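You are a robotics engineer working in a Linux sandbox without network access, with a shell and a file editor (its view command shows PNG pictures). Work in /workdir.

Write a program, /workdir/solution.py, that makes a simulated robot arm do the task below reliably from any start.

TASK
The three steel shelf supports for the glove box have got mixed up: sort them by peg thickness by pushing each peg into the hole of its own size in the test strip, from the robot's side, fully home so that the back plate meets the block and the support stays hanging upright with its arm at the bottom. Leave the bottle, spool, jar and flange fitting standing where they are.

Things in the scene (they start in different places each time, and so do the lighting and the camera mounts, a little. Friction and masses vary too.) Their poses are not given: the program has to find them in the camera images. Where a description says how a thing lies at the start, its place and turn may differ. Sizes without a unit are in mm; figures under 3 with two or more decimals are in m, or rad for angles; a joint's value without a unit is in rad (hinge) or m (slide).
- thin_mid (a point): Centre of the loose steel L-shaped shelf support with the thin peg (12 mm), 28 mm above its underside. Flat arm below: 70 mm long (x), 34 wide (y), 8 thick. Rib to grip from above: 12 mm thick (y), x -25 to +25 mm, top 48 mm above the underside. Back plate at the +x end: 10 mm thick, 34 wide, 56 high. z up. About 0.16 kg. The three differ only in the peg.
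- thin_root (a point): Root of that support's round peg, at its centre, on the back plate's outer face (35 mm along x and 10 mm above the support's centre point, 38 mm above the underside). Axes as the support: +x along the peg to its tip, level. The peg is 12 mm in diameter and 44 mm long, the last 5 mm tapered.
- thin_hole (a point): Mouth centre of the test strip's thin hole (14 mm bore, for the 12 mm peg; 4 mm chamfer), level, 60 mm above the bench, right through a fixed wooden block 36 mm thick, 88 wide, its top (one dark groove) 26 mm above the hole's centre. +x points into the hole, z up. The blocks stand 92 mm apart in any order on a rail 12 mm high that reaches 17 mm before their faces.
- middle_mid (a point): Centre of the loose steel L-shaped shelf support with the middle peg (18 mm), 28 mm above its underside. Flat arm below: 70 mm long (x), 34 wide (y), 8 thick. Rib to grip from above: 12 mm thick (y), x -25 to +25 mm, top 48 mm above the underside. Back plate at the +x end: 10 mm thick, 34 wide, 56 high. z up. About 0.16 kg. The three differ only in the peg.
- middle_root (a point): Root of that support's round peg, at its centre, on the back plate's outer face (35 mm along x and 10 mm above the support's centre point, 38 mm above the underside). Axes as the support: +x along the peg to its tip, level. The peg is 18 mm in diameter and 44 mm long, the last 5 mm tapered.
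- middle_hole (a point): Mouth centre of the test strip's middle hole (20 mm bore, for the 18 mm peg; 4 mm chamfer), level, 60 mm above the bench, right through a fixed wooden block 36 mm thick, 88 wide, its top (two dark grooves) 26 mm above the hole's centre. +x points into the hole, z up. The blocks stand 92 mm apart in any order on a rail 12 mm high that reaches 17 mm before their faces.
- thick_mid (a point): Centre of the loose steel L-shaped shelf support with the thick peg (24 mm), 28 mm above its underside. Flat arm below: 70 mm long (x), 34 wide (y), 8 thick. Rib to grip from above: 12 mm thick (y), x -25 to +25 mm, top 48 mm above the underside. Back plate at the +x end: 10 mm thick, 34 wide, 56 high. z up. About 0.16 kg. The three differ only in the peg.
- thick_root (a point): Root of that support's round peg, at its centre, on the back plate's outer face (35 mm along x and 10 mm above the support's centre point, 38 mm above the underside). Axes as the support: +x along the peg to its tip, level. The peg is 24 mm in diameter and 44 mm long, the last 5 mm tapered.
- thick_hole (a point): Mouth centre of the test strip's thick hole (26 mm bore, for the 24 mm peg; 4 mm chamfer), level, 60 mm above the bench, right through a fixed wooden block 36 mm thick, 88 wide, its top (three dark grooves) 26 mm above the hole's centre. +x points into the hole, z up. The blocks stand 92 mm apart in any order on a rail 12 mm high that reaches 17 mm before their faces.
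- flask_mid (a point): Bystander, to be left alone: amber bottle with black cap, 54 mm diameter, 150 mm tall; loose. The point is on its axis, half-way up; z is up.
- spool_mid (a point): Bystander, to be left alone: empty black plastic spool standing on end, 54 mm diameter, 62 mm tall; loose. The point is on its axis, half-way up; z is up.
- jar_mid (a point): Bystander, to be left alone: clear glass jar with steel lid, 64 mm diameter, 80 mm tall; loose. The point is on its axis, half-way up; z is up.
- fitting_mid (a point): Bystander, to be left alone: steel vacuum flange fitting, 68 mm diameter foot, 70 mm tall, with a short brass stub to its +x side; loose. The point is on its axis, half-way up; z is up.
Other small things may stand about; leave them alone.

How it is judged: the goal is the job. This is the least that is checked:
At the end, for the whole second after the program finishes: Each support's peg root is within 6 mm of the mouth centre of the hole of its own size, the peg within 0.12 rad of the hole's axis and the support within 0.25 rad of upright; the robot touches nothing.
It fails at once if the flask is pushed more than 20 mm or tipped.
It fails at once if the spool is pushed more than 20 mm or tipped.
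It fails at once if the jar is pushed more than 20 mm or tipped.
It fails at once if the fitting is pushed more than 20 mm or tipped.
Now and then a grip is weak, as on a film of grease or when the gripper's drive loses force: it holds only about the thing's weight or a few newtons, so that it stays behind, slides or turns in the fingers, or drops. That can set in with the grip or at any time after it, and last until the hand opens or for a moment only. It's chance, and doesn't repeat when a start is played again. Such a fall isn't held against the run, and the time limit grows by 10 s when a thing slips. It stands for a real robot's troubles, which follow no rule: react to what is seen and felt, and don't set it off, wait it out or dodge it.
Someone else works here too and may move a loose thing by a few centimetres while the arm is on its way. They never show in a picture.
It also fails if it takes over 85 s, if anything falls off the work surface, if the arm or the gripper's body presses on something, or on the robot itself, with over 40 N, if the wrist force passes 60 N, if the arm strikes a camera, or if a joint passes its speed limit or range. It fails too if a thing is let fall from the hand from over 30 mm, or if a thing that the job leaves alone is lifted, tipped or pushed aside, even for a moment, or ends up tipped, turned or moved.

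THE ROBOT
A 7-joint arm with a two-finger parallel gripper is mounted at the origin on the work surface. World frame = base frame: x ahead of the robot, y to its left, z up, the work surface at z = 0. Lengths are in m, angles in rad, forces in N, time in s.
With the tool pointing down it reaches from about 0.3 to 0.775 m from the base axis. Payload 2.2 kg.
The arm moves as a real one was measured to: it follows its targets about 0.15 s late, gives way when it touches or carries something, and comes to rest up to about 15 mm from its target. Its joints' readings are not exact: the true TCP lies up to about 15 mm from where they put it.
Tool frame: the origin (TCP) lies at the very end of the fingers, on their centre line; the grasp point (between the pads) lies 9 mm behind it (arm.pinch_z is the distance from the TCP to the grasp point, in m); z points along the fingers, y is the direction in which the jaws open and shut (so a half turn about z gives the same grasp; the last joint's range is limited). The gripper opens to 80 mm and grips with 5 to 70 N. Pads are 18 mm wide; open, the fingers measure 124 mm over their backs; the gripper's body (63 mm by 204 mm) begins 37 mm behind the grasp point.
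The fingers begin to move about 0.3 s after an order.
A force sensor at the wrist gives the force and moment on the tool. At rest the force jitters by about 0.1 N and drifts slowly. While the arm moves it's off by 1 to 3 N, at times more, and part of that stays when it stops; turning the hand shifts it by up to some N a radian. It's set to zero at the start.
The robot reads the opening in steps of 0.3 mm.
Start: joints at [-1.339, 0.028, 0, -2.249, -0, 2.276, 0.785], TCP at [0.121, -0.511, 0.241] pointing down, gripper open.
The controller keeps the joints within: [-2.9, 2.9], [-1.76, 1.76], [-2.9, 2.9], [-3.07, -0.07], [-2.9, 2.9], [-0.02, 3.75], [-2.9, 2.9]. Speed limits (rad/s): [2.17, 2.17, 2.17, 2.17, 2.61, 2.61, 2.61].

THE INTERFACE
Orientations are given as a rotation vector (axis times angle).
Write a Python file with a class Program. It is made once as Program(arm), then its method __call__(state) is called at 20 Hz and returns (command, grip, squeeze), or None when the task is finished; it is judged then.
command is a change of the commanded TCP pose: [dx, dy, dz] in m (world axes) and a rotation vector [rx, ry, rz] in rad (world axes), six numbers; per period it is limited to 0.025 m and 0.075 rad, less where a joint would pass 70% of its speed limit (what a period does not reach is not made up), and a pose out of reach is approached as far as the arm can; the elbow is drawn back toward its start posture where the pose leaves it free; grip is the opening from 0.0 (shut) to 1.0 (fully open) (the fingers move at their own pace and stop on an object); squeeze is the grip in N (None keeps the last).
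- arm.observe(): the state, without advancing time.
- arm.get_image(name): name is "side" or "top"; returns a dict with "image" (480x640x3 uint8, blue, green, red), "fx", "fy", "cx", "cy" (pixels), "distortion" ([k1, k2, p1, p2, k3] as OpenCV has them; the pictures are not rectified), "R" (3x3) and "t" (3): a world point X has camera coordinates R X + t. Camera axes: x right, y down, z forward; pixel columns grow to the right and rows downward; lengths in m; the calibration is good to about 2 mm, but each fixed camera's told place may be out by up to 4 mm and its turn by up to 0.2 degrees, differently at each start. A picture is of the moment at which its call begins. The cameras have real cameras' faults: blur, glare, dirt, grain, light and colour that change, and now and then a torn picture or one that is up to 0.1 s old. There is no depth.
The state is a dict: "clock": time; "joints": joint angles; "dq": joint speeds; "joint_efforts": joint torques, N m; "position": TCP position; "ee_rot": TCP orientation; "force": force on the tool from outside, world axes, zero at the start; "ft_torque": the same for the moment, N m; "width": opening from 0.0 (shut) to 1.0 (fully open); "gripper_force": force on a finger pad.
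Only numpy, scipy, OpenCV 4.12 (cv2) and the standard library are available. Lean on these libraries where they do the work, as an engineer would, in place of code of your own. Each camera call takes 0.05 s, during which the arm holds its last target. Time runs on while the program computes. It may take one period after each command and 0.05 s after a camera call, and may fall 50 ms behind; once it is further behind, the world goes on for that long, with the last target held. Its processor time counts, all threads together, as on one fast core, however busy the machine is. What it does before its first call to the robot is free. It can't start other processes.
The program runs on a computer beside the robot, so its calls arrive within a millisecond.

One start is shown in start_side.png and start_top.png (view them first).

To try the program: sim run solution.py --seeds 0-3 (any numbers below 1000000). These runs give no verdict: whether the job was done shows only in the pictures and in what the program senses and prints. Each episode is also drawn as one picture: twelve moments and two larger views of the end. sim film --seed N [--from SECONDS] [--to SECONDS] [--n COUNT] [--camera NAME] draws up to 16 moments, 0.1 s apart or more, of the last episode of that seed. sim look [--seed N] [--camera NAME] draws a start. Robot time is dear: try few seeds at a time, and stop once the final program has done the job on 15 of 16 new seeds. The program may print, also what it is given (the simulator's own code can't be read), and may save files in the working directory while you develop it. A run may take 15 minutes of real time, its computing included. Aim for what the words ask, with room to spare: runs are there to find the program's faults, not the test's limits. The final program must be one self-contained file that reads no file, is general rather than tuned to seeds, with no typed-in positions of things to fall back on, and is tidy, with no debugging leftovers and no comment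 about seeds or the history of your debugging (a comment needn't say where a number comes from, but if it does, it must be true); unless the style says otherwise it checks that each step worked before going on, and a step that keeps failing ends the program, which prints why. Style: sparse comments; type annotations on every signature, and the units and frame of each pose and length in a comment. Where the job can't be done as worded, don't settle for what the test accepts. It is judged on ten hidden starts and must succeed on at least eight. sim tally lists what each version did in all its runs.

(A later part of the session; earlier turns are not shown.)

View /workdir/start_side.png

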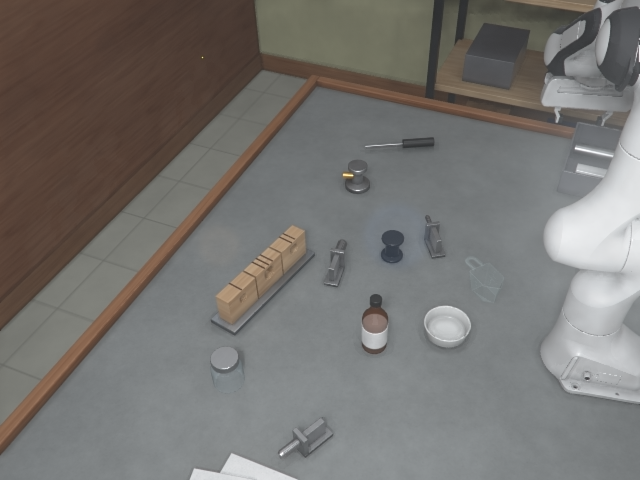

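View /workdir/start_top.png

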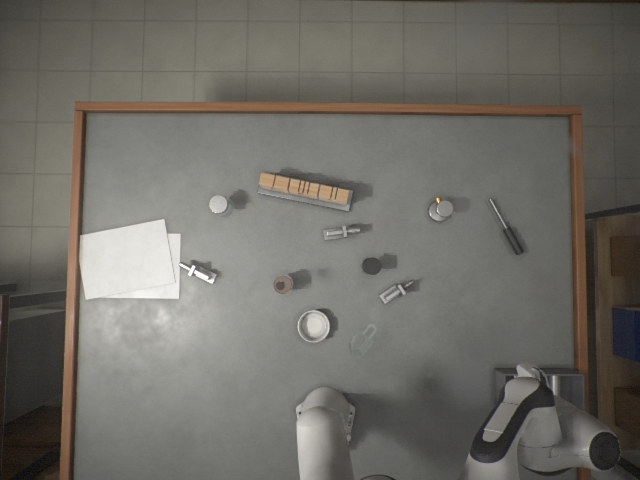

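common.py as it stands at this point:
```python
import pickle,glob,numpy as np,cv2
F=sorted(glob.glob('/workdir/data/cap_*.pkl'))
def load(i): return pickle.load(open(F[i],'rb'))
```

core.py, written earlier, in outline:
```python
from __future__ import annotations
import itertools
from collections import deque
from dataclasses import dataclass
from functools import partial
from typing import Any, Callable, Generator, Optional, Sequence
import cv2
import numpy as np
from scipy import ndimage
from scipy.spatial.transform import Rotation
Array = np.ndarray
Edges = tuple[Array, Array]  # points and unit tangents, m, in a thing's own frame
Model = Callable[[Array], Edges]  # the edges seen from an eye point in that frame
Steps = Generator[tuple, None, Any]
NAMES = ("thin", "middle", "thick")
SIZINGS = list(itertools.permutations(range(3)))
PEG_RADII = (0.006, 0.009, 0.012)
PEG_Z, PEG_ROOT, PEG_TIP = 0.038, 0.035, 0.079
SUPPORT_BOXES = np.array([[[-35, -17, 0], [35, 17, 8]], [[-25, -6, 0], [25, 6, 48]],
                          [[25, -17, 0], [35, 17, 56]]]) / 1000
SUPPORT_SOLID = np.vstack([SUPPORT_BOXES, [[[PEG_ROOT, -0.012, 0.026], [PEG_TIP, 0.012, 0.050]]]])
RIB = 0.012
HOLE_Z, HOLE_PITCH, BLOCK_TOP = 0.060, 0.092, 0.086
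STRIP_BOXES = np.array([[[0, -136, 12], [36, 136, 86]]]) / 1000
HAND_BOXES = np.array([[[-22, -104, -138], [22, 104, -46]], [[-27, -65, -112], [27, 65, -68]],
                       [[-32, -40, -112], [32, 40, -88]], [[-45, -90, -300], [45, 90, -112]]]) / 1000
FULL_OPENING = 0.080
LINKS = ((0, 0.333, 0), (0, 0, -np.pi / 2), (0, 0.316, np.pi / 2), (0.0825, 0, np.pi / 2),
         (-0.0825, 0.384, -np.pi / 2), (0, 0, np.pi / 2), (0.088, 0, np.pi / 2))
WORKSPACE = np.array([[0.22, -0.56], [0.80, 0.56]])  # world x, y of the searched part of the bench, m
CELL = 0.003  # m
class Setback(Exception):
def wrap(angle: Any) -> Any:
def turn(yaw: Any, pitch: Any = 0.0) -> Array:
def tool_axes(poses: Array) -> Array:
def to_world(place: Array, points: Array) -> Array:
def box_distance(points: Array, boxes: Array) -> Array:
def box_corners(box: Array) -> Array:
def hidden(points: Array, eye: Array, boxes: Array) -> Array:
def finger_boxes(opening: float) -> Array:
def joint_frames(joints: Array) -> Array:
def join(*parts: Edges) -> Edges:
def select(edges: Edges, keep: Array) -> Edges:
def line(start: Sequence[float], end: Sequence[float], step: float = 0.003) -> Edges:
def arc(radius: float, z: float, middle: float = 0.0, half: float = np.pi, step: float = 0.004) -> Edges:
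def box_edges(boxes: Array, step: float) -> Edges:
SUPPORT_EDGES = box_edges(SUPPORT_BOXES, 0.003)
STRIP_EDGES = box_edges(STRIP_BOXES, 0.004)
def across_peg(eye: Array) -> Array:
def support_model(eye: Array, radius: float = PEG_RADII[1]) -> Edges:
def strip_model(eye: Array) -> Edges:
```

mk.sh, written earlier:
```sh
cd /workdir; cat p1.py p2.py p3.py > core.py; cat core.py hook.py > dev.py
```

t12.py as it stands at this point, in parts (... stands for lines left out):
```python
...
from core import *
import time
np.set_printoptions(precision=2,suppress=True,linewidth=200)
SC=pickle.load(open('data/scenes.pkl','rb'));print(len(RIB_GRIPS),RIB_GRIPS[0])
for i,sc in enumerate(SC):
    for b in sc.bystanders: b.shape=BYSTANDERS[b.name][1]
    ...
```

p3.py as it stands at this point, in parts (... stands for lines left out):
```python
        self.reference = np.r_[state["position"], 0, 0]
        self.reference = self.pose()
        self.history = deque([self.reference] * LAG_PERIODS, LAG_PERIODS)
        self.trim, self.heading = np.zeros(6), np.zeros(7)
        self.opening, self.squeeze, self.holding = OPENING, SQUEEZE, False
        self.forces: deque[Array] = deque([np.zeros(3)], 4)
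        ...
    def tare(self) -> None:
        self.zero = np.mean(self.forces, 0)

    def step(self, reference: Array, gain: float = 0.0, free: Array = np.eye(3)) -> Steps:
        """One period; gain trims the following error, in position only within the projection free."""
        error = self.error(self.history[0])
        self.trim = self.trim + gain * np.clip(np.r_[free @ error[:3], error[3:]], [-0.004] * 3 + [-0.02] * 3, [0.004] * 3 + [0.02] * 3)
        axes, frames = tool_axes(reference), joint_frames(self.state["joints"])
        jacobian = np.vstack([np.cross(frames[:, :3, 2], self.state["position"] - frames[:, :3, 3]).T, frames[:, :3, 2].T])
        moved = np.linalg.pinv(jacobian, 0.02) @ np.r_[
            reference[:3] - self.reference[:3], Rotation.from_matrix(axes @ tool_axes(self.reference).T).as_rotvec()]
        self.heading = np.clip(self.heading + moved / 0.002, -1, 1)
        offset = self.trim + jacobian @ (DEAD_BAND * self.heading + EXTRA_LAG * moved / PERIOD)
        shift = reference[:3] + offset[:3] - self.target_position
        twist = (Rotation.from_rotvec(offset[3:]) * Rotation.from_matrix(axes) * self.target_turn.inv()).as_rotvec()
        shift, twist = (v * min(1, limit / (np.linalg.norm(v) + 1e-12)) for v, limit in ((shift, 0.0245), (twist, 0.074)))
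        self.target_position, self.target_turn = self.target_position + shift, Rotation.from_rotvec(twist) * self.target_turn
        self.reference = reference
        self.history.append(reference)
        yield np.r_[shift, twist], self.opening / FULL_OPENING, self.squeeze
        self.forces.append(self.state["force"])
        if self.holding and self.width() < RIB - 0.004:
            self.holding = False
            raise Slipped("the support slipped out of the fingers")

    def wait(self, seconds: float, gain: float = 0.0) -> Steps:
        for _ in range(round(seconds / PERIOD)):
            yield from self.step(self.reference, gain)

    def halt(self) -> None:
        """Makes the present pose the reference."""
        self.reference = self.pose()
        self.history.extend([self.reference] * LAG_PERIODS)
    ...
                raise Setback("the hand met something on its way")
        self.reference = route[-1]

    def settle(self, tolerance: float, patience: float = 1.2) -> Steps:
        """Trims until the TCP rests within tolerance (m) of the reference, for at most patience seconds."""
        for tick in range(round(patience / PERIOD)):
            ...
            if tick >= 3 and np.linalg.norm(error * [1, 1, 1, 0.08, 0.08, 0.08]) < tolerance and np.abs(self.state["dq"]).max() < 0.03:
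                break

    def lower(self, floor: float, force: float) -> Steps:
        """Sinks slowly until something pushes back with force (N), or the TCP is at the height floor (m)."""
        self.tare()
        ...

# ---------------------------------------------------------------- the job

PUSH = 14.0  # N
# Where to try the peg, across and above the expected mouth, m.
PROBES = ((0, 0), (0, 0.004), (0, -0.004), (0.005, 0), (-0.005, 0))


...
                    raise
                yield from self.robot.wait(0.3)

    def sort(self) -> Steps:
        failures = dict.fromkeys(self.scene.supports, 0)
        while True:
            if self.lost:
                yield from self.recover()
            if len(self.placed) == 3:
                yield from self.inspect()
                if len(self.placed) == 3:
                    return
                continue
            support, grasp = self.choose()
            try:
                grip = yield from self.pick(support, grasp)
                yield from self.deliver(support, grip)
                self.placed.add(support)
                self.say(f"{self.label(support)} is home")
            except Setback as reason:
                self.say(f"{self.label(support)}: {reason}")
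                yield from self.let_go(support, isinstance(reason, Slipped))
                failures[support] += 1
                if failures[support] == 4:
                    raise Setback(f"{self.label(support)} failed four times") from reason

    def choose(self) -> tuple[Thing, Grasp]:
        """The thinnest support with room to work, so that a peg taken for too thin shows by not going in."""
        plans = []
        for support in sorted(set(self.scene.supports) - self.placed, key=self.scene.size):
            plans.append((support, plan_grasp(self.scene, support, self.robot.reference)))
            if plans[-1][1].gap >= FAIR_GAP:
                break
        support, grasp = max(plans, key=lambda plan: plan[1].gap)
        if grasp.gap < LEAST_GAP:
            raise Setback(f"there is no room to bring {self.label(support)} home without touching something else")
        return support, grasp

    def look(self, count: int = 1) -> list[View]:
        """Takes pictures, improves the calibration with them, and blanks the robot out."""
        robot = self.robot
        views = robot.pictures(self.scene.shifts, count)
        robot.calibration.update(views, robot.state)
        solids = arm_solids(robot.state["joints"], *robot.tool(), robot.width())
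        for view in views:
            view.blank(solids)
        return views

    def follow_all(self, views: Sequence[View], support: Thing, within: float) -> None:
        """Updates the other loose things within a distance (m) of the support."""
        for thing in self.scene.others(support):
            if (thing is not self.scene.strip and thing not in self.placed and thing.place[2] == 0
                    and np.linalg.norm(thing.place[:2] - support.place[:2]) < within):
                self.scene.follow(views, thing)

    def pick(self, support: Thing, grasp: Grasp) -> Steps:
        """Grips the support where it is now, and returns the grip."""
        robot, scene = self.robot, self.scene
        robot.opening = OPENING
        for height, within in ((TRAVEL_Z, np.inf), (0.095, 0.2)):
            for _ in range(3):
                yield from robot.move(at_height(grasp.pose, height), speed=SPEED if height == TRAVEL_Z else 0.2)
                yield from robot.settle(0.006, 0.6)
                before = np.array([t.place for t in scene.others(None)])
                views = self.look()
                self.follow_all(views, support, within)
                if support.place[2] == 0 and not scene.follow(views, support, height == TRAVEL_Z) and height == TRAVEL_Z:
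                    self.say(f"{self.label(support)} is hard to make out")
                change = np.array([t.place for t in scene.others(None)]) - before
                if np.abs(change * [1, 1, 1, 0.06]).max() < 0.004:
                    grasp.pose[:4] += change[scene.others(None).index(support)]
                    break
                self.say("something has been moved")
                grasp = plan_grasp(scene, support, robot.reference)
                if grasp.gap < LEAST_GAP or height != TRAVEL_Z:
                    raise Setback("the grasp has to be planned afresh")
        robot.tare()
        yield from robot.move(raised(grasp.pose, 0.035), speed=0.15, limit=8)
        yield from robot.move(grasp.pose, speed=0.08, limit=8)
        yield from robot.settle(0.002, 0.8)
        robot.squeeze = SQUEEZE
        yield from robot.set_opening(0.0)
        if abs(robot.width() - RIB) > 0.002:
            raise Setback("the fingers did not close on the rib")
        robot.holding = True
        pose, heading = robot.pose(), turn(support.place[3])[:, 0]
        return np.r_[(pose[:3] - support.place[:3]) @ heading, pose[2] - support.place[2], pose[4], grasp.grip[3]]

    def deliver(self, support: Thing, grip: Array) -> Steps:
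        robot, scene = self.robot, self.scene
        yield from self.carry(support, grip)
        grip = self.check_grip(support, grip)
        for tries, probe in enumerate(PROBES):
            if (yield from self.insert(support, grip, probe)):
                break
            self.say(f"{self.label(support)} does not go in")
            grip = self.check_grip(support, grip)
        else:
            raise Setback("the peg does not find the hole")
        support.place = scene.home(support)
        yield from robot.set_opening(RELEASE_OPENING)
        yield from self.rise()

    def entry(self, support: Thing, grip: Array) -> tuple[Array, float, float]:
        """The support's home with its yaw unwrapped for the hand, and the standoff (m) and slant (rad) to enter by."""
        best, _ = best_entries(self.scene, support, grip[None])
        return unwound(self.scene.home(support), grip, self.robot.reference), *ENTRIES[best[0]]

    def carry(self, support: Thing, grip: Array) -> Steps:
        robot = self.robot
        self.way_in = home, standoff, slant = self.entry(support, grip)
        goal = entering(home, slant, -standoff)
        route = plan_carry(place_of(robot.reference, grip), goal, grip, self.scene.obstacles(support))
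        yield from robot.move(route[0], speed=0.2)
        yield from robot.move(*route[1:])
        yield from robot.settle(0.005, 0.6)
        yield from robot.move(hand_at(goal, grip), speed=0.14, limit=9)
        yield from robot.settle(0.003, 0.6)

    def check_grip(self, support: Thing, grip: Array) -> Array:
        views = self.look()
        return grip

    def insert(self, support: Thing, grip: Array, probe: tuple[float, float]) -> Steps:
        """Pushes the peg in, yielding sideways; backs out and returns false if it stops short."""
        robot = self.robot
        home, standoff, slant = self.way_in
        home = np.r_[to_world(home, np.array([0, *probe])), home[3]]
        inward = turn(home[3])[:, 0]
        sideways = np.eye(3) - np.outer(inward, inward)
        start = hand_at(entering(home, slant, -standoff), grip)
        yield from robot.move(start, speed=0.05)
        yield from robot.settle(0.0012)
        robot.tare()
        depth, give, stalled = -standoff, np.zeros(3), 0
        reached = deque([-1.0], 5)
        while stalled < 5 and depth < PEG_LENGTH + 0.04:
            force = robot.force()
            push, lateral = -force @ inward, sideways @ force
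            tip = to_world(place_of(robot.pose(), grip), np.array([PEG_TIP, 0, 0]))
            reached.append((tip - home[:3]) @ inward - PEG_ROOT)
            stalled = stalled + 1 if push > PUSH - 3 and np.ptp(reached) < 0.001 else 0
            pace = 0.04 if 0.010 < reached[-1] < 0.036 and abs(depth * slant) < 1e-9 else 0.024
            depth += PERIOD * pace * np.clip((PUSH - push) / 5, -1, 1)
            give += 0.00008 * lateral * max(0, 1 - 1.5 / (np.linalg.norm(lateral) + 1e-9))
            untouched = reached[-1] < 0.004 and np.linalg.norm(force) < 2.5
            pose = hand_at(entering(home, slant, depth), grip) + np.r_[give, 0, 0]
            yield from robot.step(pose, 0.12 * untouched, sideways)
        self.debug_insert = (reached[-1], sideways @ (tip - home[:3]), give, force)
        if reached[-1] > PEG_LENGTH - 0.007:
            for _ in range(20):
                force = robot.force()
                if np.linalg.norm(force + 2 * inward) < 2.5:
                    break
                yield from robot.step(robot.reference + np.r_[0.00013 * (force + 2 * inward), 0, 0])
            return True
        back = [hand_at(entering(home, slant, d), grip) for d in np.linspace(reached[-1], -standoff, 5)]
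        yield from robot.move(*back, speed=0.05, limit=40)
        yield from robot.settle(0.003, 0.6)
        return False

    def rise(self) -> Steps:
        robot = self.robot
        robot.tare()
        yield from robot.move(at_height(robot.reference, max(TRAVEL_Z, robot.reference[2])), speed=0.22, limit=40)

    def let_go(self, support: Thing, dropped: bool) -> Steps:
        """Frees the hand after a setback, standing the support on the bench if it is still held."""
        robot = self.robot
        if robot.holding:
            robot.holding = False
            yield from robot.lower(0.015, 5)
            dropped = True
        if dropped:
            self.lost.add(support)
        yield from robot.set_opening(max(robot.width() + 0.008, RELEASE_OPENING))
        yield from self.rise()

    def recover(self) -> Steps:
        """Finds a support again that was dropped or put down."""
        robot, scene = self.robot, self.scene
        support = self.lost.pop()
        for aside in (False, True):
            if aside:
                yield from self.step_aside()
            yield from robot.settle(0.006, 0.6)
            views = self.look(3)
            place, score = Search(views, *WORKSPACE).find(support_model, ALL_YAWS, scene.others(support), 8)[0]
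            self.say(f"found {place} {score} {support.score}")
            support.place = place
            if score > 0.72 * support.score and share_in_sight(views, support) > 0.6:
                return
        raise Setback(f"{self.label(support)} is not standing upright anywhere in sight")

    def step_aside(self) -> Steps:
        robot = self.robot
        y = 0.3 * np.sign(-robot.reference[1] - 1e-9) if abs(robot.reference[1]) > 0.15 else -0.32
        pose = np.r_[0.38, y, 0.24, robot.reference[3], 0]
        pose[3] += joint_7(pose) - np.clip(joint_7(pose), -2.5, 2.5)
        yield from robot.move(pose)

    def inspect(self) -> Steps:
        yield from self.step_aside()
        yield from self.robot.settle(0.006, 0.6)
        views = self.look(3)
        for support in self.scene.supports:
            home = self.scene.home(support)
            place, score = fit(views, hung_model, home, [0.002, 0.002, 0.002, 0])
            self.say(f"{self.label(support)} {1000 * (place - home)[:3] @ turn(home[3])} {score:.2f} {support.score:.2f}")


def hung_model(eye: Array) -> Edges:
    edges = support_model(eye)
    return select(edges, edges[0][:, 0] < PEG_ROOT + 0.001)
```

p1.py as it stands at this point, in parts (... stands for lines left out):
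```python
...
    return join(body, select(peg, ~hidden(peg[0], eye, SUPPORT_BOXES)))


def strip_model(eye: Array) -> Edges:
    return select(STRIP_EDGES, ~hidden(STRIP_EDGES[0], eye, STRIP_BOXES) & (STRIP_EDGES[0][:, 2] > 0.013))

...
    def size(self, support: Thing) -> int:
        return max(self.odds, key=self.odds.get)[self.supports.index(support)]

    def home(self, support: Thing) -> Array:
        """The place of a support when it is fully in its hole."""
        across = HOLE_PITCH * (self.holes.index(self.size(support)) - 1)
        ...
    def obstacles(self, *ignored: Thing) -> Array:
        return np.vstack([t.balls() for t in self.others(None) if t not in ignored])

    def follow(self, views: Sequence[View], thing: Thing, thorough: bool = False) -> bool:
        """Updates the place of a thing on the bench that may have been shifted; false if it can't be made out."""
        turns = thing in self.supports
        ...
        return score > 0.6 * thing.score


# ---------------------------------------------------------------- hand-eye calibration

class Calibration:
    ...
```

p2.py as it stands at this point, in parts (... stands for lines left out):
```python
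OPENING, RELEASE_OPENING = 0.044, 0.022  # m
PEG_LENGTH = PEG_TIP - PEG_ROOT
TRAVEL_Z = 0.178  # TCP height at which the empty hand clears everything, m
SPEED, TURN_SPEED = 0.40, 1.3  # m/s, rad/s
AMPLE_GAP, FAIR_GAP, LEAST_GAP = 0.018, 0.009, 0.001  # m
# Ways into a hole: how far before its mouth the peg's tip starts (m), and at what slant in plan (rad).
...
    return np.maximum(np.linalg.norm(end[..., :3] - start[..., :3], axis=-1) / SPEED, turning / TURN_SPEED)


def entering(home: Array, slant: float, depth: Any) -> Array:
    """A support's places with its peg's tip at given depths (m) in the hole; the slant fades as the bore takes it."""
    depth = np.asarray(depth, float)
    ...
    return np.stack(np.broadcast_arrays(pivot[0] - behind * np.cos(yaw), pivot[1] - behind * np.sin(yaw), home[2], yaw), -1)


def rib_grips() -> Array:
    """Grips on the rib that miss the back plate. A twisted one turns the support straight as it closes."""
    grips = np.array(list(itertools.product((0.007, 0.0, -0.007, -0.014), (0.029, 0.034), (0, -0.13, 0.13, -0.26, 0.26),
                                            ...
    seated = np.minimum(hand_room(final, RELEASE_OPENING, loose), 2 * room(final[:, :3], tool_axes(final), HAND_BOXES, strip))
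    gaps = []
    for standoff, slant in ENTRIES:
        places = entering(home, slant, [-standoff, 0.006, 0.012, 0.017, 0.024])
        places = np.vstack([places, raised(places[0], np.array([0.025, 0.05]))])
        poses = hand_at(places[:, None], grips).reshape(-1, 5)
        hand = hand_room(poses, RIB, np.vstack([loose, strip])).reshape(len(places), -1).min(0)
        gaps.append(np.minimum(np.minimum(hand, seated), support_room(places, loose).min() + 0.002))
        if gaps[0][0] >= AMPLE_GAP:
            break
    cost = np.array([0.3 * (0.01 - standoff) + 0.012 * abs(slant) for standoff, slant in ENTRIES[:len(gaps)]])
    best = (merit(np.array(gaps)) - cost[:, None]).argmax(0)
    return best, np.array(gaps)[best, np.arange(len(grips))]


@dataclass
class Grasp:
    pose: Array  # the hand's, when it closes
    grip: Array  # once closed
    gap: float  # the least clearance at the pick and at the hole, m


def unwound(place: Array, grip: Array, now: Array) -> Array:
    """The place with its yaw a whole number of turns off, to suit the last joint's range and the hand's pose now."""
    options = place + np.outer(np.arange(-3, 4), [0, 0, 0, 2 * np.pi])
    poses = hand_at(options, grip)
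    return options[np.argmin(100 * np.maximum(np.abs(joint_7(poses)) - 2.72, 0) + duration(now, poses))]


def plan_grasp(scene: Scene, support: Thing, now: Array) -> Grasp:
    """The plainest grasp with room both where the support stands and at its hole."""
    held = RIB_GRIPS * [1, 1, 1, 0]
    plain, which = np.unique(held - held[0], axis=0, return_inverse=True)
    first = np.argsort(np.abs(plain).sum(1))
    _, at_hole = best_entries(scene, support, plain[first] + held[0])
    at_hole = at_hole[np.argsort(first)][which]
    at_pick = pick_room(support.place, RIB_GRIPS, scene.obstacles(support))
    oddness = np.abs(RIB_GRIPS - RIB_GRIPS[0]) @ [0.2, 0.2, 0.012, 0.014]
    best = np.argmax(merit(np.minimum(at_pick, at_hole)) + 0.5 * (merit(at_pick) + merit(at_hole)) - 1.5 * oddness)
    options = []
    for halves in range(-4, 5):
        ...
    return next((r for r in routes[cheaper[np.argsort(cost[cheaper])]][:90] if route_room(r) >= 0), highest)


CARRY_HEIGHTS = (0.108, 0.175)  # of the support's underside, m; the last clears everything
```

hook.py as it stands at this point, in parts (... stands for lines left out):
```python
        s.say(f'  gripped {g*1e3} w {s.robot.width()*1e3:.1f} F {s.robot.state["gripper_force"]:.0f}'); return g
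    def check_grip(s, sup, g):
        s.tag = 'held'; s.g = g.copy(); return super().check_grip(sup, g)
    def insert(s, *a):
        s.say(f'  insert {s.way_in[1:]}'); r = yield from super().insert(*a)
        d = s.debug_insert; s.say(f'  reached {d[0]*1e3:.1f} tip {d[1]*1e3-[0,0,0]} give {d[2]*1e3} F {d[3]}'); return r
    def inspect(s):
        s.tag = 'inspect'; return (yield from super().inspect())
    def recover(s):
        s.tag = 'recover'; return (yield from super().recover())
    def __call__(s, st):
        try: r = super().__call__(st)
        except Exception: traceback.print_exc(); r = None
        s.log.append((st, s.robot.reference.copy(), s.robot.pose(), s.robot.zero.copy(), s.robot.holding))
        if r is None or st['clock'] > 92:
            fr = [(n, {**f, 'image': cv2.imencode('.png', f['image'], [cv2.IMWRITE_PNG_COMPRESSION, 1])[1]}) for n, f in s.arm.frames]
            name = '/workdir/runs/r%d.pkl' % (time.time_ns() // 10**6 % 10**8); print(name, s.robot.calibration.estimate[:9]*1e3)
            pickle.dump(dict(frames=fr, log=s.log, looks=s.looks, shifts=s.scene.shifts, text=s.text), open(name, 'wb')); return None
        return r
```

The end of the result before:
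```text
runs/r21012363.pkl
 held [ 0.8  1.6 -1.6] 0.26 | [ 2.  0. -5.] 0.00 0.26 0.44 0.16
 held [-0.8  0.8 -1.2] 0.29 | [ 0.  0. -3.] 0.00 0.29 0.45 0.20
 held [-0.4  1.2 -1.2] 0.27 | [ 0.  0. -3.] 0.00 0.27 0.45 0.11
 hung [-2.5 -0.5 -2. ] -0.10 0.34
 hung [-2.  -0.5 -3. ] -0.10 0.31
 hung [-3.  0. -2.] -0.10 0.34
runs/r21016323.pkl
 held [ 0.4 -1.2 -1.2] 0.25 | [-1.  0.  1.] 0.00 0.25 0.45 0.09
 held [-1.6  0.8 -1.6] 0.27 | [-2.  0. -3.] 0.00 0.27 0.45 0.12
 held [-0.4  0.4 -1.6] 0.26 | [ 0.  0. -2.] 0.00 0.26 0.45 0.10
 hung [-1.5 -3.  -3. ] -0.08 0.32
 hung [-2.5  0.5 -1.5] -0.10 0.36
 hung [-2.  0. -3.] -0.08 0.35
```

```bash
cd /workdir; cat > v3.py <<'E'
from common import *
import core,sys; sys.modules['p1']=core
from core import *
SC=pickle.load(open('data/scenes.pkl','rb'));R=[]
for i in range(0,40,2):
    d=load(i);vs=[View(d[n][:3],s) for n,s in zip(('top','side'),SC[i].shifts)]
    for s in SC[i].supports:
        b=fit_tilted(vs,hung_model,s.place,np.array([PEG_ROOT,0,PEG_Z]),np.arange(-.12,.13,.02),[.001,.001,.001],2);R.append(np.r_[b[0]*1e3,b[1]])
print(np.mean(R,0),np.std(R,0))
E
python3 v3.py
python3 - <<'E'
s=open('/workdir/p3.py').read()
a=s.index("    def step(self");b=s.index("    def wait(")
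s=s[:a]+'''    def step(self, reference: Array, gain: float = 0.0, free: Array = np.eye(3)) -> Steps:
        """One period; gain trims the following error, in position only within the projection free."""
        error = self.error(self.history[0])
        self.trim += gain * np.r_[np.clip(free @ error[:3], -0.004, 0.004), np.clip(error[3:], -0.02, 0.02)]
        axes, frames = tool_axes(reference), joint_frames(self.state["joints"])
        jacobian = np.vstack([np.cross(frames[:, :3, 2], self.state["position"] - frames[:, :3, 3]).T, frames[:, :3, 2].T])
        travel = np.r_[reference[:3] - self.reference[:3], Rotation.from_matrix(axes @ tool_axes(self.reference).T).as_rotvec()]
        moved = np.linalg.pinv(jacobian, 0.02) @ travel
        # After a fast move the arm coasts through its dead band, and what was trimmed elsewhere no longer holds.
        self.pace = max(0.95 * self.pace, np.linalg.norm(travel[:3]) / PERIOD)
        fast = np.clip((self.pace - 0.07) / 0.08, 0, 1)
        self.trim *= 1 - 0.15 * np.clip(np.linalg.norm(travel[:2]) / 0.005, 0, 1)
        self.heading = np.clip(self.heading + moved / 0.001, 0.7 * fast - 1, 1 - 0.7 * fast)
        offset = self.trim + jacobian @ (DEAD_BAND * self.heading + EXTRA_LAG * moved / PERIOD)
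        offset += self.misreading
        shift = reference[:3] + offset[:3] - self.target_position
        twist = (Rotation.from_rotvec(offset[3:]) * Rotation.from_matrix(axes) * self.target_turn.inv()).as_rotvec()
        shift, twist = (v * min(1, limit / (np.linalg.norm(v) + 1e-12)) for v, limit in ((shift, 0.0245), (twist, 0.074)))
        self.target_position, self.target_turn = self.target_position + shift, Rotation.from_rotvec(twist) * self.target_turn
        self.reference = reference
        self.history.append(reference)
        yield np.r_[shift, twist], self.opening / FULL_OPENING, self.squeeze
        self.forces.append(self.state["force"])
        if self.holding and self.width() < RIB - 0.004:
            self.holding = False
            raise Slipped("it slipped out of the fingers")

'''+s[b:]
s=s.replace("        offset += self.misreading\n","""        position, true_axes = self.tool()
        offset += np.r_[self.state["position"] - position,
                        (Rotation.from_rotvec(self.state["ee_rot"]) * Rotation.from_matrix(true_axes.T)).as_rotvec()]
""")
s=s.replace("self.trim, self.heading = np.zeros(6), np.zeros(7)","self.trim, self.heading, self.pace = np.zeros(6), np.zeros(7), 0.0")
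a=s.index("    def settle(self");b=s.index("    def lower(")
s=s[:a]+'''    def settle(self, tolerance: float, patience: float = 0.7) -> Steps:
        """Trims until the TCP rests within tolerance (m) of the reference, for at most patience seconds."""
        for tick in range(round(patience / PERIOD)):
            yield from self.step(self.reference, 0.2 * (tick >= 3))
            error = np.linalg.norm(self.error(self.reference) * [1, 1, 1, 0.07, 0.07, 0.07])
            if tick >= 2 and error < tolerance and self.still():
                break

    def still(self) -> bool:
        return np.abs(self.state["dq"][:6]).max() < 0.04 and abs(self.state["dq"][6]) < 0.1

'''+s[b:]
a=s.index("    def sort(self")
s=s[:a]+'''    def sort(self) -> Steps:
        failures = dict.fromkeys(self.scene.supports, 0)
        while True:
            if len(self.placed) == 3:
                yield from self.inspect()
            while self.lost:
                yield from self.recover(self.lost.pop())
            if len(self.placed) == 3:
                return
            support, grasp = self.choose()
            failures[support] += 1
            if failures[support] > MOST_TRIES:
                raise Setback(f"{self.label(support)} failed {MOST_TRIES} times")
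            try:
                grip = yield from self.pick(support, grasp)
                yield from self.deliver(support, grip)
                self.say(f"{self.label(support)} is home")
            except Setback as reason:
                self.say(f"{self.label(support)}: {reason}")
                yield from self.let_go(support, isinstance(reason, Slipped))

    def choose(self) -> tuple[Thing, Grasp]:
        """The thinnest support with room to work, so that a peg taken for too thin shows by not going in."""
        plans = []
        for support in sorted(set(self.scene.supports) - self.placed, key=self.scene.size):
            plans.append((support, plan_grasp(self.scene, support, self.robot.reference)))
            if plans[-1][1].gap >= FAIR_GAP + 0.004:
                break
        support, grasp = max(plans, key=lambda plan: plan[1].gap)
        if grasp.gap < LEAST_GAP:
            raise Setback(f"there is no room to bring {self.label(support)} home without touching something else")
        return support, grasp

    def look(self, count: int = 1) -> list[View]:
        """Takes pictures, improves the calibration with them, and blanks the robot out."""
        robot = self.robot
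        still = robot.still()
        views = robot.pictures(self.scene.shifts, count)
        if still:
            robot.calibration.update(views, robot.state)
        solids = arm_solids(robot.state["joints"], *robot.tool(), robot.width())
        for view in views:
            view.blank(solids)
        return views

    def follow(self, views: Sequence[View], near: Array, within: float, skip: Optional[Thing] = None) -> bool:
        """Updates the loose things on the bench within a distance (m) of a place; true if any has been moved."""
        moved = False
        for thing in self.scene.others(skip)[1:]:
            if thing.place[2] == 0 and np.linalg.norm(thing.place[:2] - near[:2]) < within:
                before = thing.place
                self.scene.follow(views, thing)
                moved |= np.linalg.norm((thing.place - before) * [1, 1, 1, 0.06]) > 0.005
        return moved

    def pick(self, support: Thing, grasp: Grasp) -> Steps:
        """Grips the support, looking twice on the way down for things that were moved, and returns the grip."""
        robot = self.robot
        robot.opening, robot.squeeze = OPENING, SQUEEZE
        for height, speed, within in ((TRAVEL_Z, SPEED, np.inf), (0.10, 0.2, 0.2)):
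            yield from robot.move(at_height(grasp.pose, height), speed=speed)
            yield from robot.settle(0.008)
            before = support.place
            if self.follow(self.look(), support.place, within):
                self.say("something has been moved")
                grasp = plan_grasp(self.scene, support, robot.reference)
                if grasp.gap < LEAST_GAP or height != TRAVEL_Z:
                    raise Setback("the grasp has to be planned afresh")
                yield from robot.move(at_height(grasp.pose, height))
                yield from robot.settle(0.008)
            else:
                grasp.pose[:4] += support.place - before
        robot.tare()
        yield from robot.move(grasp.pose, speed=0.09, limit=8)
        yield from robot.settle(0.0025)
        pose = robot.pose()
        yield from robot.set_opening(0.0)
        if abs(robot.width() - RIB) > 0.002:
            raise Slipped("the fingers did not close on the rib")
        if robot.state["gripper_force"] < SQUEEZE / 2:
            raise Slipped("the grip is weak")
        robot.holding = True
        pose, heading = robot.pose(), turn(support.place[3])[:, 0]
        return np.r_[(pose[:3] - support.place[:3]) @ heading, pose[2] - support.place[2], pose[4], grasp.grip[3]]

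    def deliver(self, support: Thing, grip: Array) -> Steps:
        robot, scene = self.robot, self.scene
        if support.place[2] > 0:
            way = Way(unwound(scene.home(support), grip, robot.reference), 0.0, 0.0)
            if not (yield from self.push(way, grip, way.depth(support.place))):
                yield from robot.set_opening(RELEASE_OPENING)
                raise Slipped("it is stuck in its hole")
        else:
            while not (yield from self.try_hole(support, grip)):
                scene.rule_out(support)
                self.say(f"the peg is too thick for that hole: it must be {self.label(support)}")
        support.place = scene.home(support)
        self.placed.add(support)
        yield from robot.set_opening(RELEASE_OPENING)
        yield from self.rise()

    def try_hole(self, support: Thing, grip: Array) -> Steps:
        """Carries the support to its hole and pushes it in; false if its peg must be thicker than it looked."""
        robot, scene = self.robot, self.scene
        best, gap = best_entries(scene, support, grip[None])
        if gap[0] < LEAST_GAP - 0.003:
            raise Setback("there is no room at its hole with this grip")
        way = Way(unwound(scene.home(support), grip, robot.reference), *ENTRIES[best[0]])
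        goal = way.place(-way.standoff)
        route = plan_carry(place_of(robot.reference, grip), goal, grip, scene.obstacles(support))
        yield from robot.move(route[0], speed=0.2)
        yield from robot.move(*route[1:])
        yield from robot.settle(0.006 if gap[0] >= AMPLE_GAP else 0.003)
        robot.tare()
        yield from robot.move(hand_at(goal, grip), speed=0.14 if gap[0] >= AMPLE_GAP else 0.07, limit=9)
        for tries, probe in enumerate(PROBES):
            yield from robot.settle(0.0025)
            self.check_grip(support, grip)
            if tries == 2 and scene.may_be_thicker(support):
                return False
            probing = Way(np.r_[to_world(way.home, np.array([0, *probe])), way.home[3]], way.standoff, way.slant)
            if (yield from self.push(probing, grip, -way.standoff)):
                return True
            self.say(f"{self.label(support)} does not go in")
            depths = np.linspace(max(way.depth(place_of(robot.pose(), grip)), 0), -way.standoff, 5)
            yield from robot.move(*hand_at(probing.place(depths), grip), speed=0.05, limit=40)
        raise Setback("the peg does not find the hole")

    def check_grip(self, support: Thing, grip: Array) -> None:
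        """Makes sure by sight that the support has not slid or turned in the fingers."""
        views = self.look()
        place, pinch = place_of(self.robot.pose(), grip), np.array([grip[0], 0, grip[1] + self.arm.pinch_z])
        _, _, expected = fit_tilted(views, support_model, place, pinch, [0], [0.0012] * 3, 1)
        shift, pitch, best = fit_tilted(views, support_model, place, pinch, np.arange(-0.3, 0.9, 0.1), [0.002, 0, 0.002], 7)
        self.say(f"  held {expected:.2f} best {best:.2f} {shift*1e3} {pitch:.2f}")
        if best > max(1.25 * expected, expected + 0.05):
            raise Setback("it has shifted in the fingers")

    def push(self, way: Way, grip: Array, depth: float) -> Steps:
        """Pushes the peg on from a depth (m) until it stops, yielding sideways; true if it is then home."""
        robot = self.robot
        inward = turn(way.home[3])[:, 0]
        sideways = np.eye(3) - np.outer(inward, inward)
        robot.tare()
        give, stalled, reached = np.zeros(3), 0, deque([-1.0], 4)
        while stalled < 3 and depth < PEG_LENGTH + 0.045:
            force = robot.force()
            push, lateral = -force @ inward, sideways @ force
            reached.append(way.depth(place_of(robot.pose(), grip)))
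            stalled = stalled + 1 if push > PUSH - 3 and np.ptp(reached) < 0.0008 else 0
            pace = 0.04 if reached[-1] > (0.02 if way.slant else 0.006) else 0.022
            depth += PERIOD * pace * np.clip((PUSH - push) / 5, -1, 1)
            give += 0.00008 * lateral * max(0, 1 - 1.5 / (np.linalg.norm(lateral) + 1e-9))
            untouched = reached[-1] < 0.004 and np.linalg.norm(force) < 2.5
            lead = np.clip(depth - reached[-1] - 0.008, 0, None)  # the slant follows the peg, not the push
            pose = hand_at(way.place(depth - lead), grip) + np.r_[give + lead * inward, 0, 0]
            yield from robot.step(pose, 0.15 * untouched, sideways)
        self.debug_insert = (reached[-1], robot.pose()[:3] - hand_at(way.place(reached[-1]), grip)[:3], give, force)
        yield from robot.step(robot.reference + np.r_[0.0007 * (robot.force() + 2 * inward), 0, 0])
        return reached[-1] > PEG_LENGTH - 0.007

    def rise(self) -> Steps:
        robot = self.robot
        yield from robot.move(at_height(robot.reference, max(TRAVEL_Z, robot.reference[2])), speed=0.25, limit=40)

    def let_go(self, support: Thing, lost: bool) -> Steps:
        """Frees the hand after a setback, first standing the support on the bench if it is still held."""
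        robot = self.robot
        if robot.holding:
            robot.holding, robot.squeeze, lost = False, 10.0, True
            yield from robot.lower(0.015, 5)
        if lost:
            self.lost.add(support)
        yield from robot.set_opening(max(robot.width() + 0.008, RELEASE_OPENING))
        yield from self.rise()

    def hanging(self, views: Sequence[View], support: Thing) -> tuple[float, float]:
        """How far the support's peg root stands out of its hole (m), and the score of its hanging there."""
        home, fits = self.scene.home(support), []
        for out in np.arange(0.002, 0.036, 0.008):
            place = np.r_[to_world(home, np.array([-out, 0, -0.002])), home[3]]
            shift, _, score = fit_tilted(views, hung_model, place, np.array([PEG_ROOT, 0, PEG_Z]),
                                         [-0.09] if out < 0.01 else [-0.1, -0.18], [0.002, 0.001, 0.001], 2)
            fits.append((out - shift[0], score))
        return max(fits, key=lambda f: f[1])

    def recover(self, support: Thing) -> Steps:
        """Finds a support again, on the bench or in its hole."""
        scene = self.scene
        for aside in (False, True):
            if aside:
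                yield from self.step_aside()
            yield from self.robot.settle(0.008)
            views = self.look(3)
            place, score = Search(views, *WORKSPACE).find(support_model, ALL_YAWS, scene.others(support), 8)[0]
            out, hung = self.hanging(views, support)
            self.say(f"  found {place*1e3} {score:.2f} was {support.score:.2f}; hung {out*1e3:.1f} {hung:.2f}")
            if hung > score:
                home = scene.home(support)
                place, score = np.r_[to_world(home, np.array([-out, 0, -0.003])), home[3]], hung
            support.place = place
            if score > 0.7 * support.score and share_in_sight(views, support) > 0.6:
                return
        raise Setback(f"{self.label(support)} is not standing upright anywhere in sight")

    def step_aside(self) -> Steps:
        """Takes the arm to where it hides neither the strip nor the place it was over."""
        robot = self.robot
        pose = np.r_[0.36, 0.3 if robot.reference[1] < -0.2 else -0.3, 0.22, robot.reference[3], 0]
        pose[3] += joint_7(pose) - np.clip(joint_7(pose), -2.5, 2.5)
        yield from robot.move(pose)

    def inspect(self) -> Steps:
        """Checks by sight that every support hangs fully home."""
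        yield from self.step_aside()
        yield from self.robot.settle(0.01)
        views = self.look(3)
        for support in self.scene.supports:
            out, score = self.hanging(views, support)
            self.say(f"  {self.label(support)} out {out*1e3:.1f} score {score:.2f} was {support.score:.2f}")
            if out > 0.0055 or score < 0.5 * support.score:
                self.say(f"{self.label(support)} does not look home")
                self.placed.discard(support)
                self.lost.add(support)
'''
s=s.replace("PUSH = 14.0  # N\n","PUSH = 14.0  # N\nMOST_TRIES = 5\n")
s=s.replace("        pose = robot.pose()\n        yield from robot.set_opening(0.0)","        yield from robot.set_opening(0.0)")
open('/workdir/p3.py','w').write(s)

s=open('/workdir/p1.py').read()
s=s.replace('''def strip_model(''','''def hung_model(eye: Array) -> Edges:
    edges = support_model(eye)
    return select(edges, edges[0][:, 0] < PEG_ROOT + 0.001)


def strip_model(''')
s=s.replace('''    def home(self, support''','''    def may_be_thicker(self, support: Thing) -> bool:
        index, size = self.supports.index(support), self.size(support)
        return any(sizing[index] > size and odds > max(self.odds.values()) - 2.5 for sizing, odds in self.odds.items())

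    def rule_out(self, support: Thing) -> None:
        """Notes that the support's peg is thicker than the hole it was meant for."""
        index, size = self.supports.index(support), self.size(support)
        self.odds = {sizing: odds for sizing, odds in self.odds.items() if sizing[index] > size}

    def seat(self, support: Thing) -> None:
        """Notes that the support is in its hole, which settles its size."""
        index, size = self.supports.index(support), self.size(support)
        self.odds = {sizing: odds for sizing, odds in self.odds.items() if sizing[index] == size}
        support.place = self.home(support)

    def home(self, support''')
a=s.index("    def follow(self, views");b=s.index("# ---------------------------------------------------------------- hand-eye")
s=s[:a]+'''    def follow(self, views: Sequence[View], thing: Thing) -> None:
        """Updates the place of a thing on the bench, which may have been shifted."""
        if share_in_sight(views, thing) < 0.4:
            return
        turns = thing in self.supports
        place, score = fit(views, thing.model, thing.place, [0.001, 0.001, 0, 0.015 * turns], 2)
        if score < 0.85 * thing.score:
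            search = Search(views, thing.place[:2] - 0.066, thing.place[:2] + 0.066)
            yaws = thing.place[3] + (0.13 * np.arange(-5, 6) if turns else np.zeros(1))
            moved, better = search.find(thing.model, yaws, self.others(thing), 3)[0]
            if better > max(1.2 * score, 0.62 * thing.score):
                thing.place = moved
                return
        if turns and score > 0.7 * thing.score:
            thing.place = (2 * thing.place + place) / 3


'''+s[b:]
open('/workdir/p1.py','w').write(s)
s=open('/workdir/p3.py').read()
s=s.replace("        support.place = scene.home(support)\n        self.placed.add","        scene.seat(support)\n        self.placed.add")
open('/workdir/p3.py','w').write(s)

s=open('/workdir/p2.py').read()
a=s.index("def entering(");b=s.index("def rib_grips")
s=s[:a]+'''@dataclass
class Way:
    """A support's way into a hole; depths are those of the peg's tip beyond the mouth, m."""
    home: Array  # place
    standoff: float  # m
    slant: float  # rad

    def place(self, depth: Any) -> Array:
        """The support's places at given depths; the slant fades as the bore takes the peg."""
        depth = np.asarray(depth, float)
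        allowed = 0.0011 / np.maximum(depth - 0.008, 1e-4) * np.clip((0.036 - depth) / 0.016, 0, 1)
        yaw = self.home[3] + np.clip(self.slant, -allowed, allowed)
        x, y, z = to_world(self.home, np.array([PEG_ROOT + 0.004, 0, 0]))
        behind = PEG_TIP + 0.004 - depth
        return np.stack(np.broadcast_arrays(x - behind * np.cos(yaw), y - behind * np.sin(yaw), z, yaw), -1)

    def depth(self, place: Array) -> float:
        tip = to_world(place, np.array([PEG_TIP, 0, 0]))
        return (tip - self.home[:3]) @ turn(self.home[3])[:, 0] - PEG_ROOT


'''+s[b:]
s=s.replace("entering(home, slant, [-standoff,","Way(home, standoff, slant).place([-standoff,")
s=s.replace("\n\nCARRY_HEIGHTS = (0.108, 0.175)  # of the support's underside, m; the last clears everything\n","")
s=s.replace("SPEED, TURN_SPEED =","CARRY_HEIGHTS = (0.108, 0.175)  # of the support's underside, m; the last clears everything\nSPEED, TURN_SPEED =")
s=s.replace('''    plain, which = np.unique(held - held[0], axis=0, return_inverse=True)
    first = np.argsort(np.abs(plain).sum(1))
    _, at_hole = best_entries(scene, support, plain[first] + held[0])
    at_hole = at_hole[np.argsort(first)][which]
    at_pick = pick_room(support.place, RIB_GRIPS, scene.obstacles(support))
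    oddness = np.abs(RIB_GRIPS - RIB_GRIPS[0]) @ [0.2, 0.2, 0.012, 0.014]
''','''    distinct, which = np.unique(held, axis=0, return_inverse=True)
    at_hole = best_entries(scene, support, distinct)[1][which]
    at_pick = pick_room(support.place, RIB_GRIPS, scene.obstacles(support))
    oddness = np.abs(RIB_GRIPS - RIB_GRIPS[0]) @ [0.2, 0.2, 0.012, 0.014]
    if support.place[2] > 0:
        at_hole, oddness = at_pick, oddness + np.abs(RIB_GRIPS[:, 3])
''')
s=s.replace("        if gaps[0][0] >= AMPLE_GAP:\n","        if gaps[0][np.abs(grips[:, :3] - RIB_GRIPS[0, :3]).sum(1).argmin()] >= AMPLE_GAP:\n")
open('/workdir/p2.py','w').write(s)
s=open('/workdir/hook.py').read()
s=s.replace("def insert(s, *a):","def push(s, *a):").replace("super().insert(*a)","super().push(*a)").replace("{s.way_in[1:]}","{a[0].standoff} {a[0].slant}")
s=s.replace("def recover(s):","def recover(s, sup):").replace("super().recover()","super().recover(sup)")
s=s.replace("s.robot.holding))","s.robot.holding))\n        s.cmds=getattr(s,'cmds',[])+[(s.robot.target_position.copy(),s.robot.target_turn.as_rotvec())]").replace("text=s.text)","text=s.text, cmds=s.cmds, scores=[t.score for t in s.scene.others(None)])")
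open('/workdir/hook.py','w').write(s)
E
sh mk.sh; mkdir -p old; mv runs/* old/; time sim run dev.py --seeds 0-3 | grep -v drawn
```

```text
[-0.11666667 -0.04166667 -0.08333333  0.00033333] [0.73238575 0.78151384 1.54964154 0.02435615]
seed 0: ran (15.55 s, 2.85 s of it while the program computed)
  peaks (forces smoothed over 0.04 s; joint_speed as a share of its limit): {'wrist_N': 3.3, 'joint_speed': 0.35}
  printed:
    Traceback (most recent call last):
      File "/workdir/dev.py", line 1261, in __call__
        try: r = super().__call__(st)
                 ~~~~~~~~~~~~~~~~^^^^
      File "/workdir/dev.py", line 974, in __call__
        return next(self.steps, None)
      File "/workdir/dev.py", line 985, in run
        yield from self.sort()
      File "/workdir/dev.py", line 1017, in sort
        yield from self.deliver(support, grip)
      File "/workdir/dev.py", line 1094, in deliver
        while not (yield from self.try_hole(support, grip)):
                   ^^^^^^^^^^^^^^^^^^^^^^^^^^^^^^^^^^^^^^^
      File "/workdir/dev.py", line 1118, in try_hole
        self.check_grip(support, grip)
        ~~~~~~~~~~~~~~~^^^^^^^^^^^^^^^
      File "/workdir/dev.py", line 1252, in check_grip
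        s.tag = 'held'; s.g = g.copy(); return super().check_grip(sup, g)
                                               ~~~~~~~~~~~~~~~~~~^^^^^^^^
      File "/workdir/dev.py", line 1132, in check_grip
        place, pinch = place_of(self.robot.pose(), grip), np.array([grip[0], 0, grip[1] + self.arm.pinch_z])
                                                                                          ^^^^^^^^^^^^^^^^
    AttributeError: 'Spy' object has no attribute 'pinch_z'
      0.3 s: strip [ 668.7   90.6    0.  -191.8] holes (1, 0, 2) margin 3.1 1:[ 548.  -250.5    0.  3615.2] 2:[ 466.  434.    0. 3917.] 0:[ 523.5  -45.     0.  5467.8]
      0.3 s: pick 0 gap 22 grip [-7. 29.  0.  0.] twist -0.30
      9.4 s:   gripped [-6.9 26.9  0.6  0. ] w 11.4 F 60
    /workdir/runs/r21255747.pkl [ 3.4  6.2  2.  -4.2 -1.1 -1.8 -0.  -0.3  2.5]
seed 1: ran (15.99 s, 2.54 s of it while the program computed)
  peaks (forces smoothed over 0.04 s; joint_speed as a share of its limit): {'wrist_N': 2.69, 'joint_speed': 0.59}
  printed:
    Traceback (most recent call last):
      File "/workdir/dev.py", line 1261, in __call__
        try: r = super().__call__(st)
                 ~~~~~~~~~~~~~~~~^^^^
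      File "/workdir/dev.py", line 974, in __call__
        return next(self.steps, None)
      File "/workdir/dev.py", line 985, in run
        yield from self.sort()
      File "/workdir/dev.py", line 1017, in sort
        yield from self.deliver(support, grip)
      File "/workdir/dev.py", line 1094, in deliver
        while not (yield from self.try_hole(support, grip)):
                   ^^^^^^^^^^^^^^^^^^^^^^^^^^^^^^^^^^^^^^^
      File "/workdir/dev.py", line 1118, in try_hole
        self.check_grip(support, grip)
        ~~~~~~~~~~~~~~~^^^^^^^^^^^^^^^
      File "/workdir/dev.py", line 1252, in check_grip
        s.tag = 'held'; s.g = g.copy(); return super().check_grip(sup, g)
                                               ~~~~~~~~~~~~~~~~~~^^^^^^^^
      File "/workdir/dev.py", line 1132, in check_grip
        place, pinch = place_of(self.robot.pose(), grip), np.array([grip[0], 0, grip[1] + self.arm.pinch_z])
                                                                                          ^^^^^^^^^^^^^^^^
    AttributeError: 'Spy' object has no attribute 'pinch_z'
      0.3 s: strip [613.1  88.3   0.  180.2] holes (0, 2, 1) margin 3.6 1:[ 540.  -370.     0.   301.8] 2:[ 479.5  130.5    0.  6021.4] 0:[ 538.5  362.5    0.  5699.6]
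      0.3 s: pick 0 gap 23 grip [ 7. 29.  0.  0.] twist 0.00
     10.2 s:   gripped [ 7.3 27.5  1.1  0. ] w 11.4 F 60
    /workdir/runs/r21255693.pkl [ 3.6  6.3  2.  -4.8 -1.9 -0.1 -0.1 -2.3  2.9]
seed 2: ran (17.49 s, 2.29 s of it while the program computed)
  peaks (forces smoothed over 0.04 s; joint_speed as a share of its limit): {'wrist_N': 2.78, 'joint_speed': 0.55}; upsets: ['thin_support was moved 19 mm at 4.1 s']
  printed:
    Traceback (most recent call last):
      File "/workdir/dev.py", line 1261, in __call__
        try: r = super().__call__(st)
                 ~~~~~~~~~~~~~~~~^^^^
      File "/workdir/dev.py", line 974, in __call__
        return next(self.steps, None)
      File "/workdir/dev.py", line 985, in run
        yield from self.sort()
      File "/workdir/dev.py", line 1017, in sort
        yield from self.deliver(support, grip)
      File "/workdir/dev.py", line 1094, in deliver
        while not (yield from self.try_hole(support, grip)):
                   ^^^^^^^^^^^^^^^^^^^^^^^^^^^^^^^^^^^^^^^
      File "/workdir/dev.py", line 1118, in try_hole
        self.check_grip(support, grip)
        ~~~~~~~~~~~~~~~^^^^^^^^^^^^^^^
      File "/workdir/dev.py", line 1252, in check_grip
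        s.tag = 'held'; s.g = g.copy(); return super().check_grip(sup, g)
                                               ~~~~~~~~~~~~~~~~~~^^^^^^^^
      File "/workdir/dev.py", line 1132, in check_grip
        place, pinch = place_of(self.robot.pose(), grip), np.array([grip[0], 0, grip[1] + self.arm.pinch_z])
                                                                                          ^^^^^^^^^^^^^^^^
    AttributeError: 'Spy' object has no attribute 'pinch_z'
      0.3 s: strip [ 659.1  -91.2    0.  -164.5] holes (2, 0, 1) margin 4.6 1:[ 486.5 -201.     0.  1369. ] 2:[426.    8.5   0.  -20. ] 0:[ 614.5  283.     0.  1299. ]
      0.3 s: pick 0 gap 25 grip [ 7. 29.  0.  0.] twist 0.00
      5.1 s: something has been moved
     10.9 s:   gripped [ 7.3 28.5  1.   0. ] w 11.4 F 60
    /workdir/runs/r21256939.pkl [ 3.7  5.8  4.  -1.1 -0.3 -1.7  0.   5.   2.2]
seed 3: ran (17.57 s, 3.08 s of it while the program computed)
  peaks (forces smoothed over 0.04 s; joint_speed as a share of its limit): {'wrist_N': 3.57, 'joint_speed': 0.45}; upsets: ['thin_support was moved 25 mm at 2.7 s']
  printed:
    Traceback (most recent call last):
      File "/workdir/dev.py", line 1261, in __call__
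        try: r = super().__call__(st)
                 ~~~~~~~~~~~~~~~~^^^^
      File "/workdir/dev.py", line 974, in __call__
        return next(self.steps, None)
      File "/workdir/dev.py", line 985, in run
        yield from self.sort()
      File "/workdir/dev.py", line 1017, in sort
        yield from self.deliver(support, grip)
      File "/workdir/dev.py", line 1094, in deliver
        while not (yield from self.try_hole(support, grip)):
                   ^^^^^^^^^^^^^^^^^^^^^^^^^^^^^^^^^^^^^^^
      File "/workdir/dev.py", line 1118, in try_hole
        self.check_grip(support, grip)
        ~~~~~~~~~~~~~~~^^^^^^^^^^^^^^^
      File "/workdir/dev.py", line 1252, in check_grip
        s.tag = 'held'; s.g = g.copy(); return super().check_grip(sup, g)
                                               ~~~~~~~~~~~~~~~~~~^^^^^^^^
      File "/workdir/dev.py", line 1132, in check_grip
        place, pinch = place_of(self.robot.pose(), grip), np.array([grip[0], 0, grip[1] + self.arm.pinch_z])
                                                                                          ^^^^^^^^^^^^^^^^
    AttributeError: 'Spy' object has no attribute 'pinch_z'
      0.3 s: strip [585.4 -26.    0.   33.2] holes (2, 1, 0) margin 4.2 2:[423.5 -88.    0.  231.8] 1:[ 521.   396.5    0.  3997. ] 0:[ 573.  -358.5    0.  4742.4]
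      0.3 s: pick 0 gap 15 grip [ 0. 29.  0.  0.] twist -0.30
      4.1 s: something has been moved
      9.8 s:   gripped [ -6.2  27.7 128.6   0. ] w 11.4 F 60
    /workdir/runs/r21255454.pkl [ 1.3  1.8  2.  -1.2  1.  -0.7 -0.   0.4  0.7]
4 run

real	1m2.328s
user	0m0.051s
sys	0m0.015s
```

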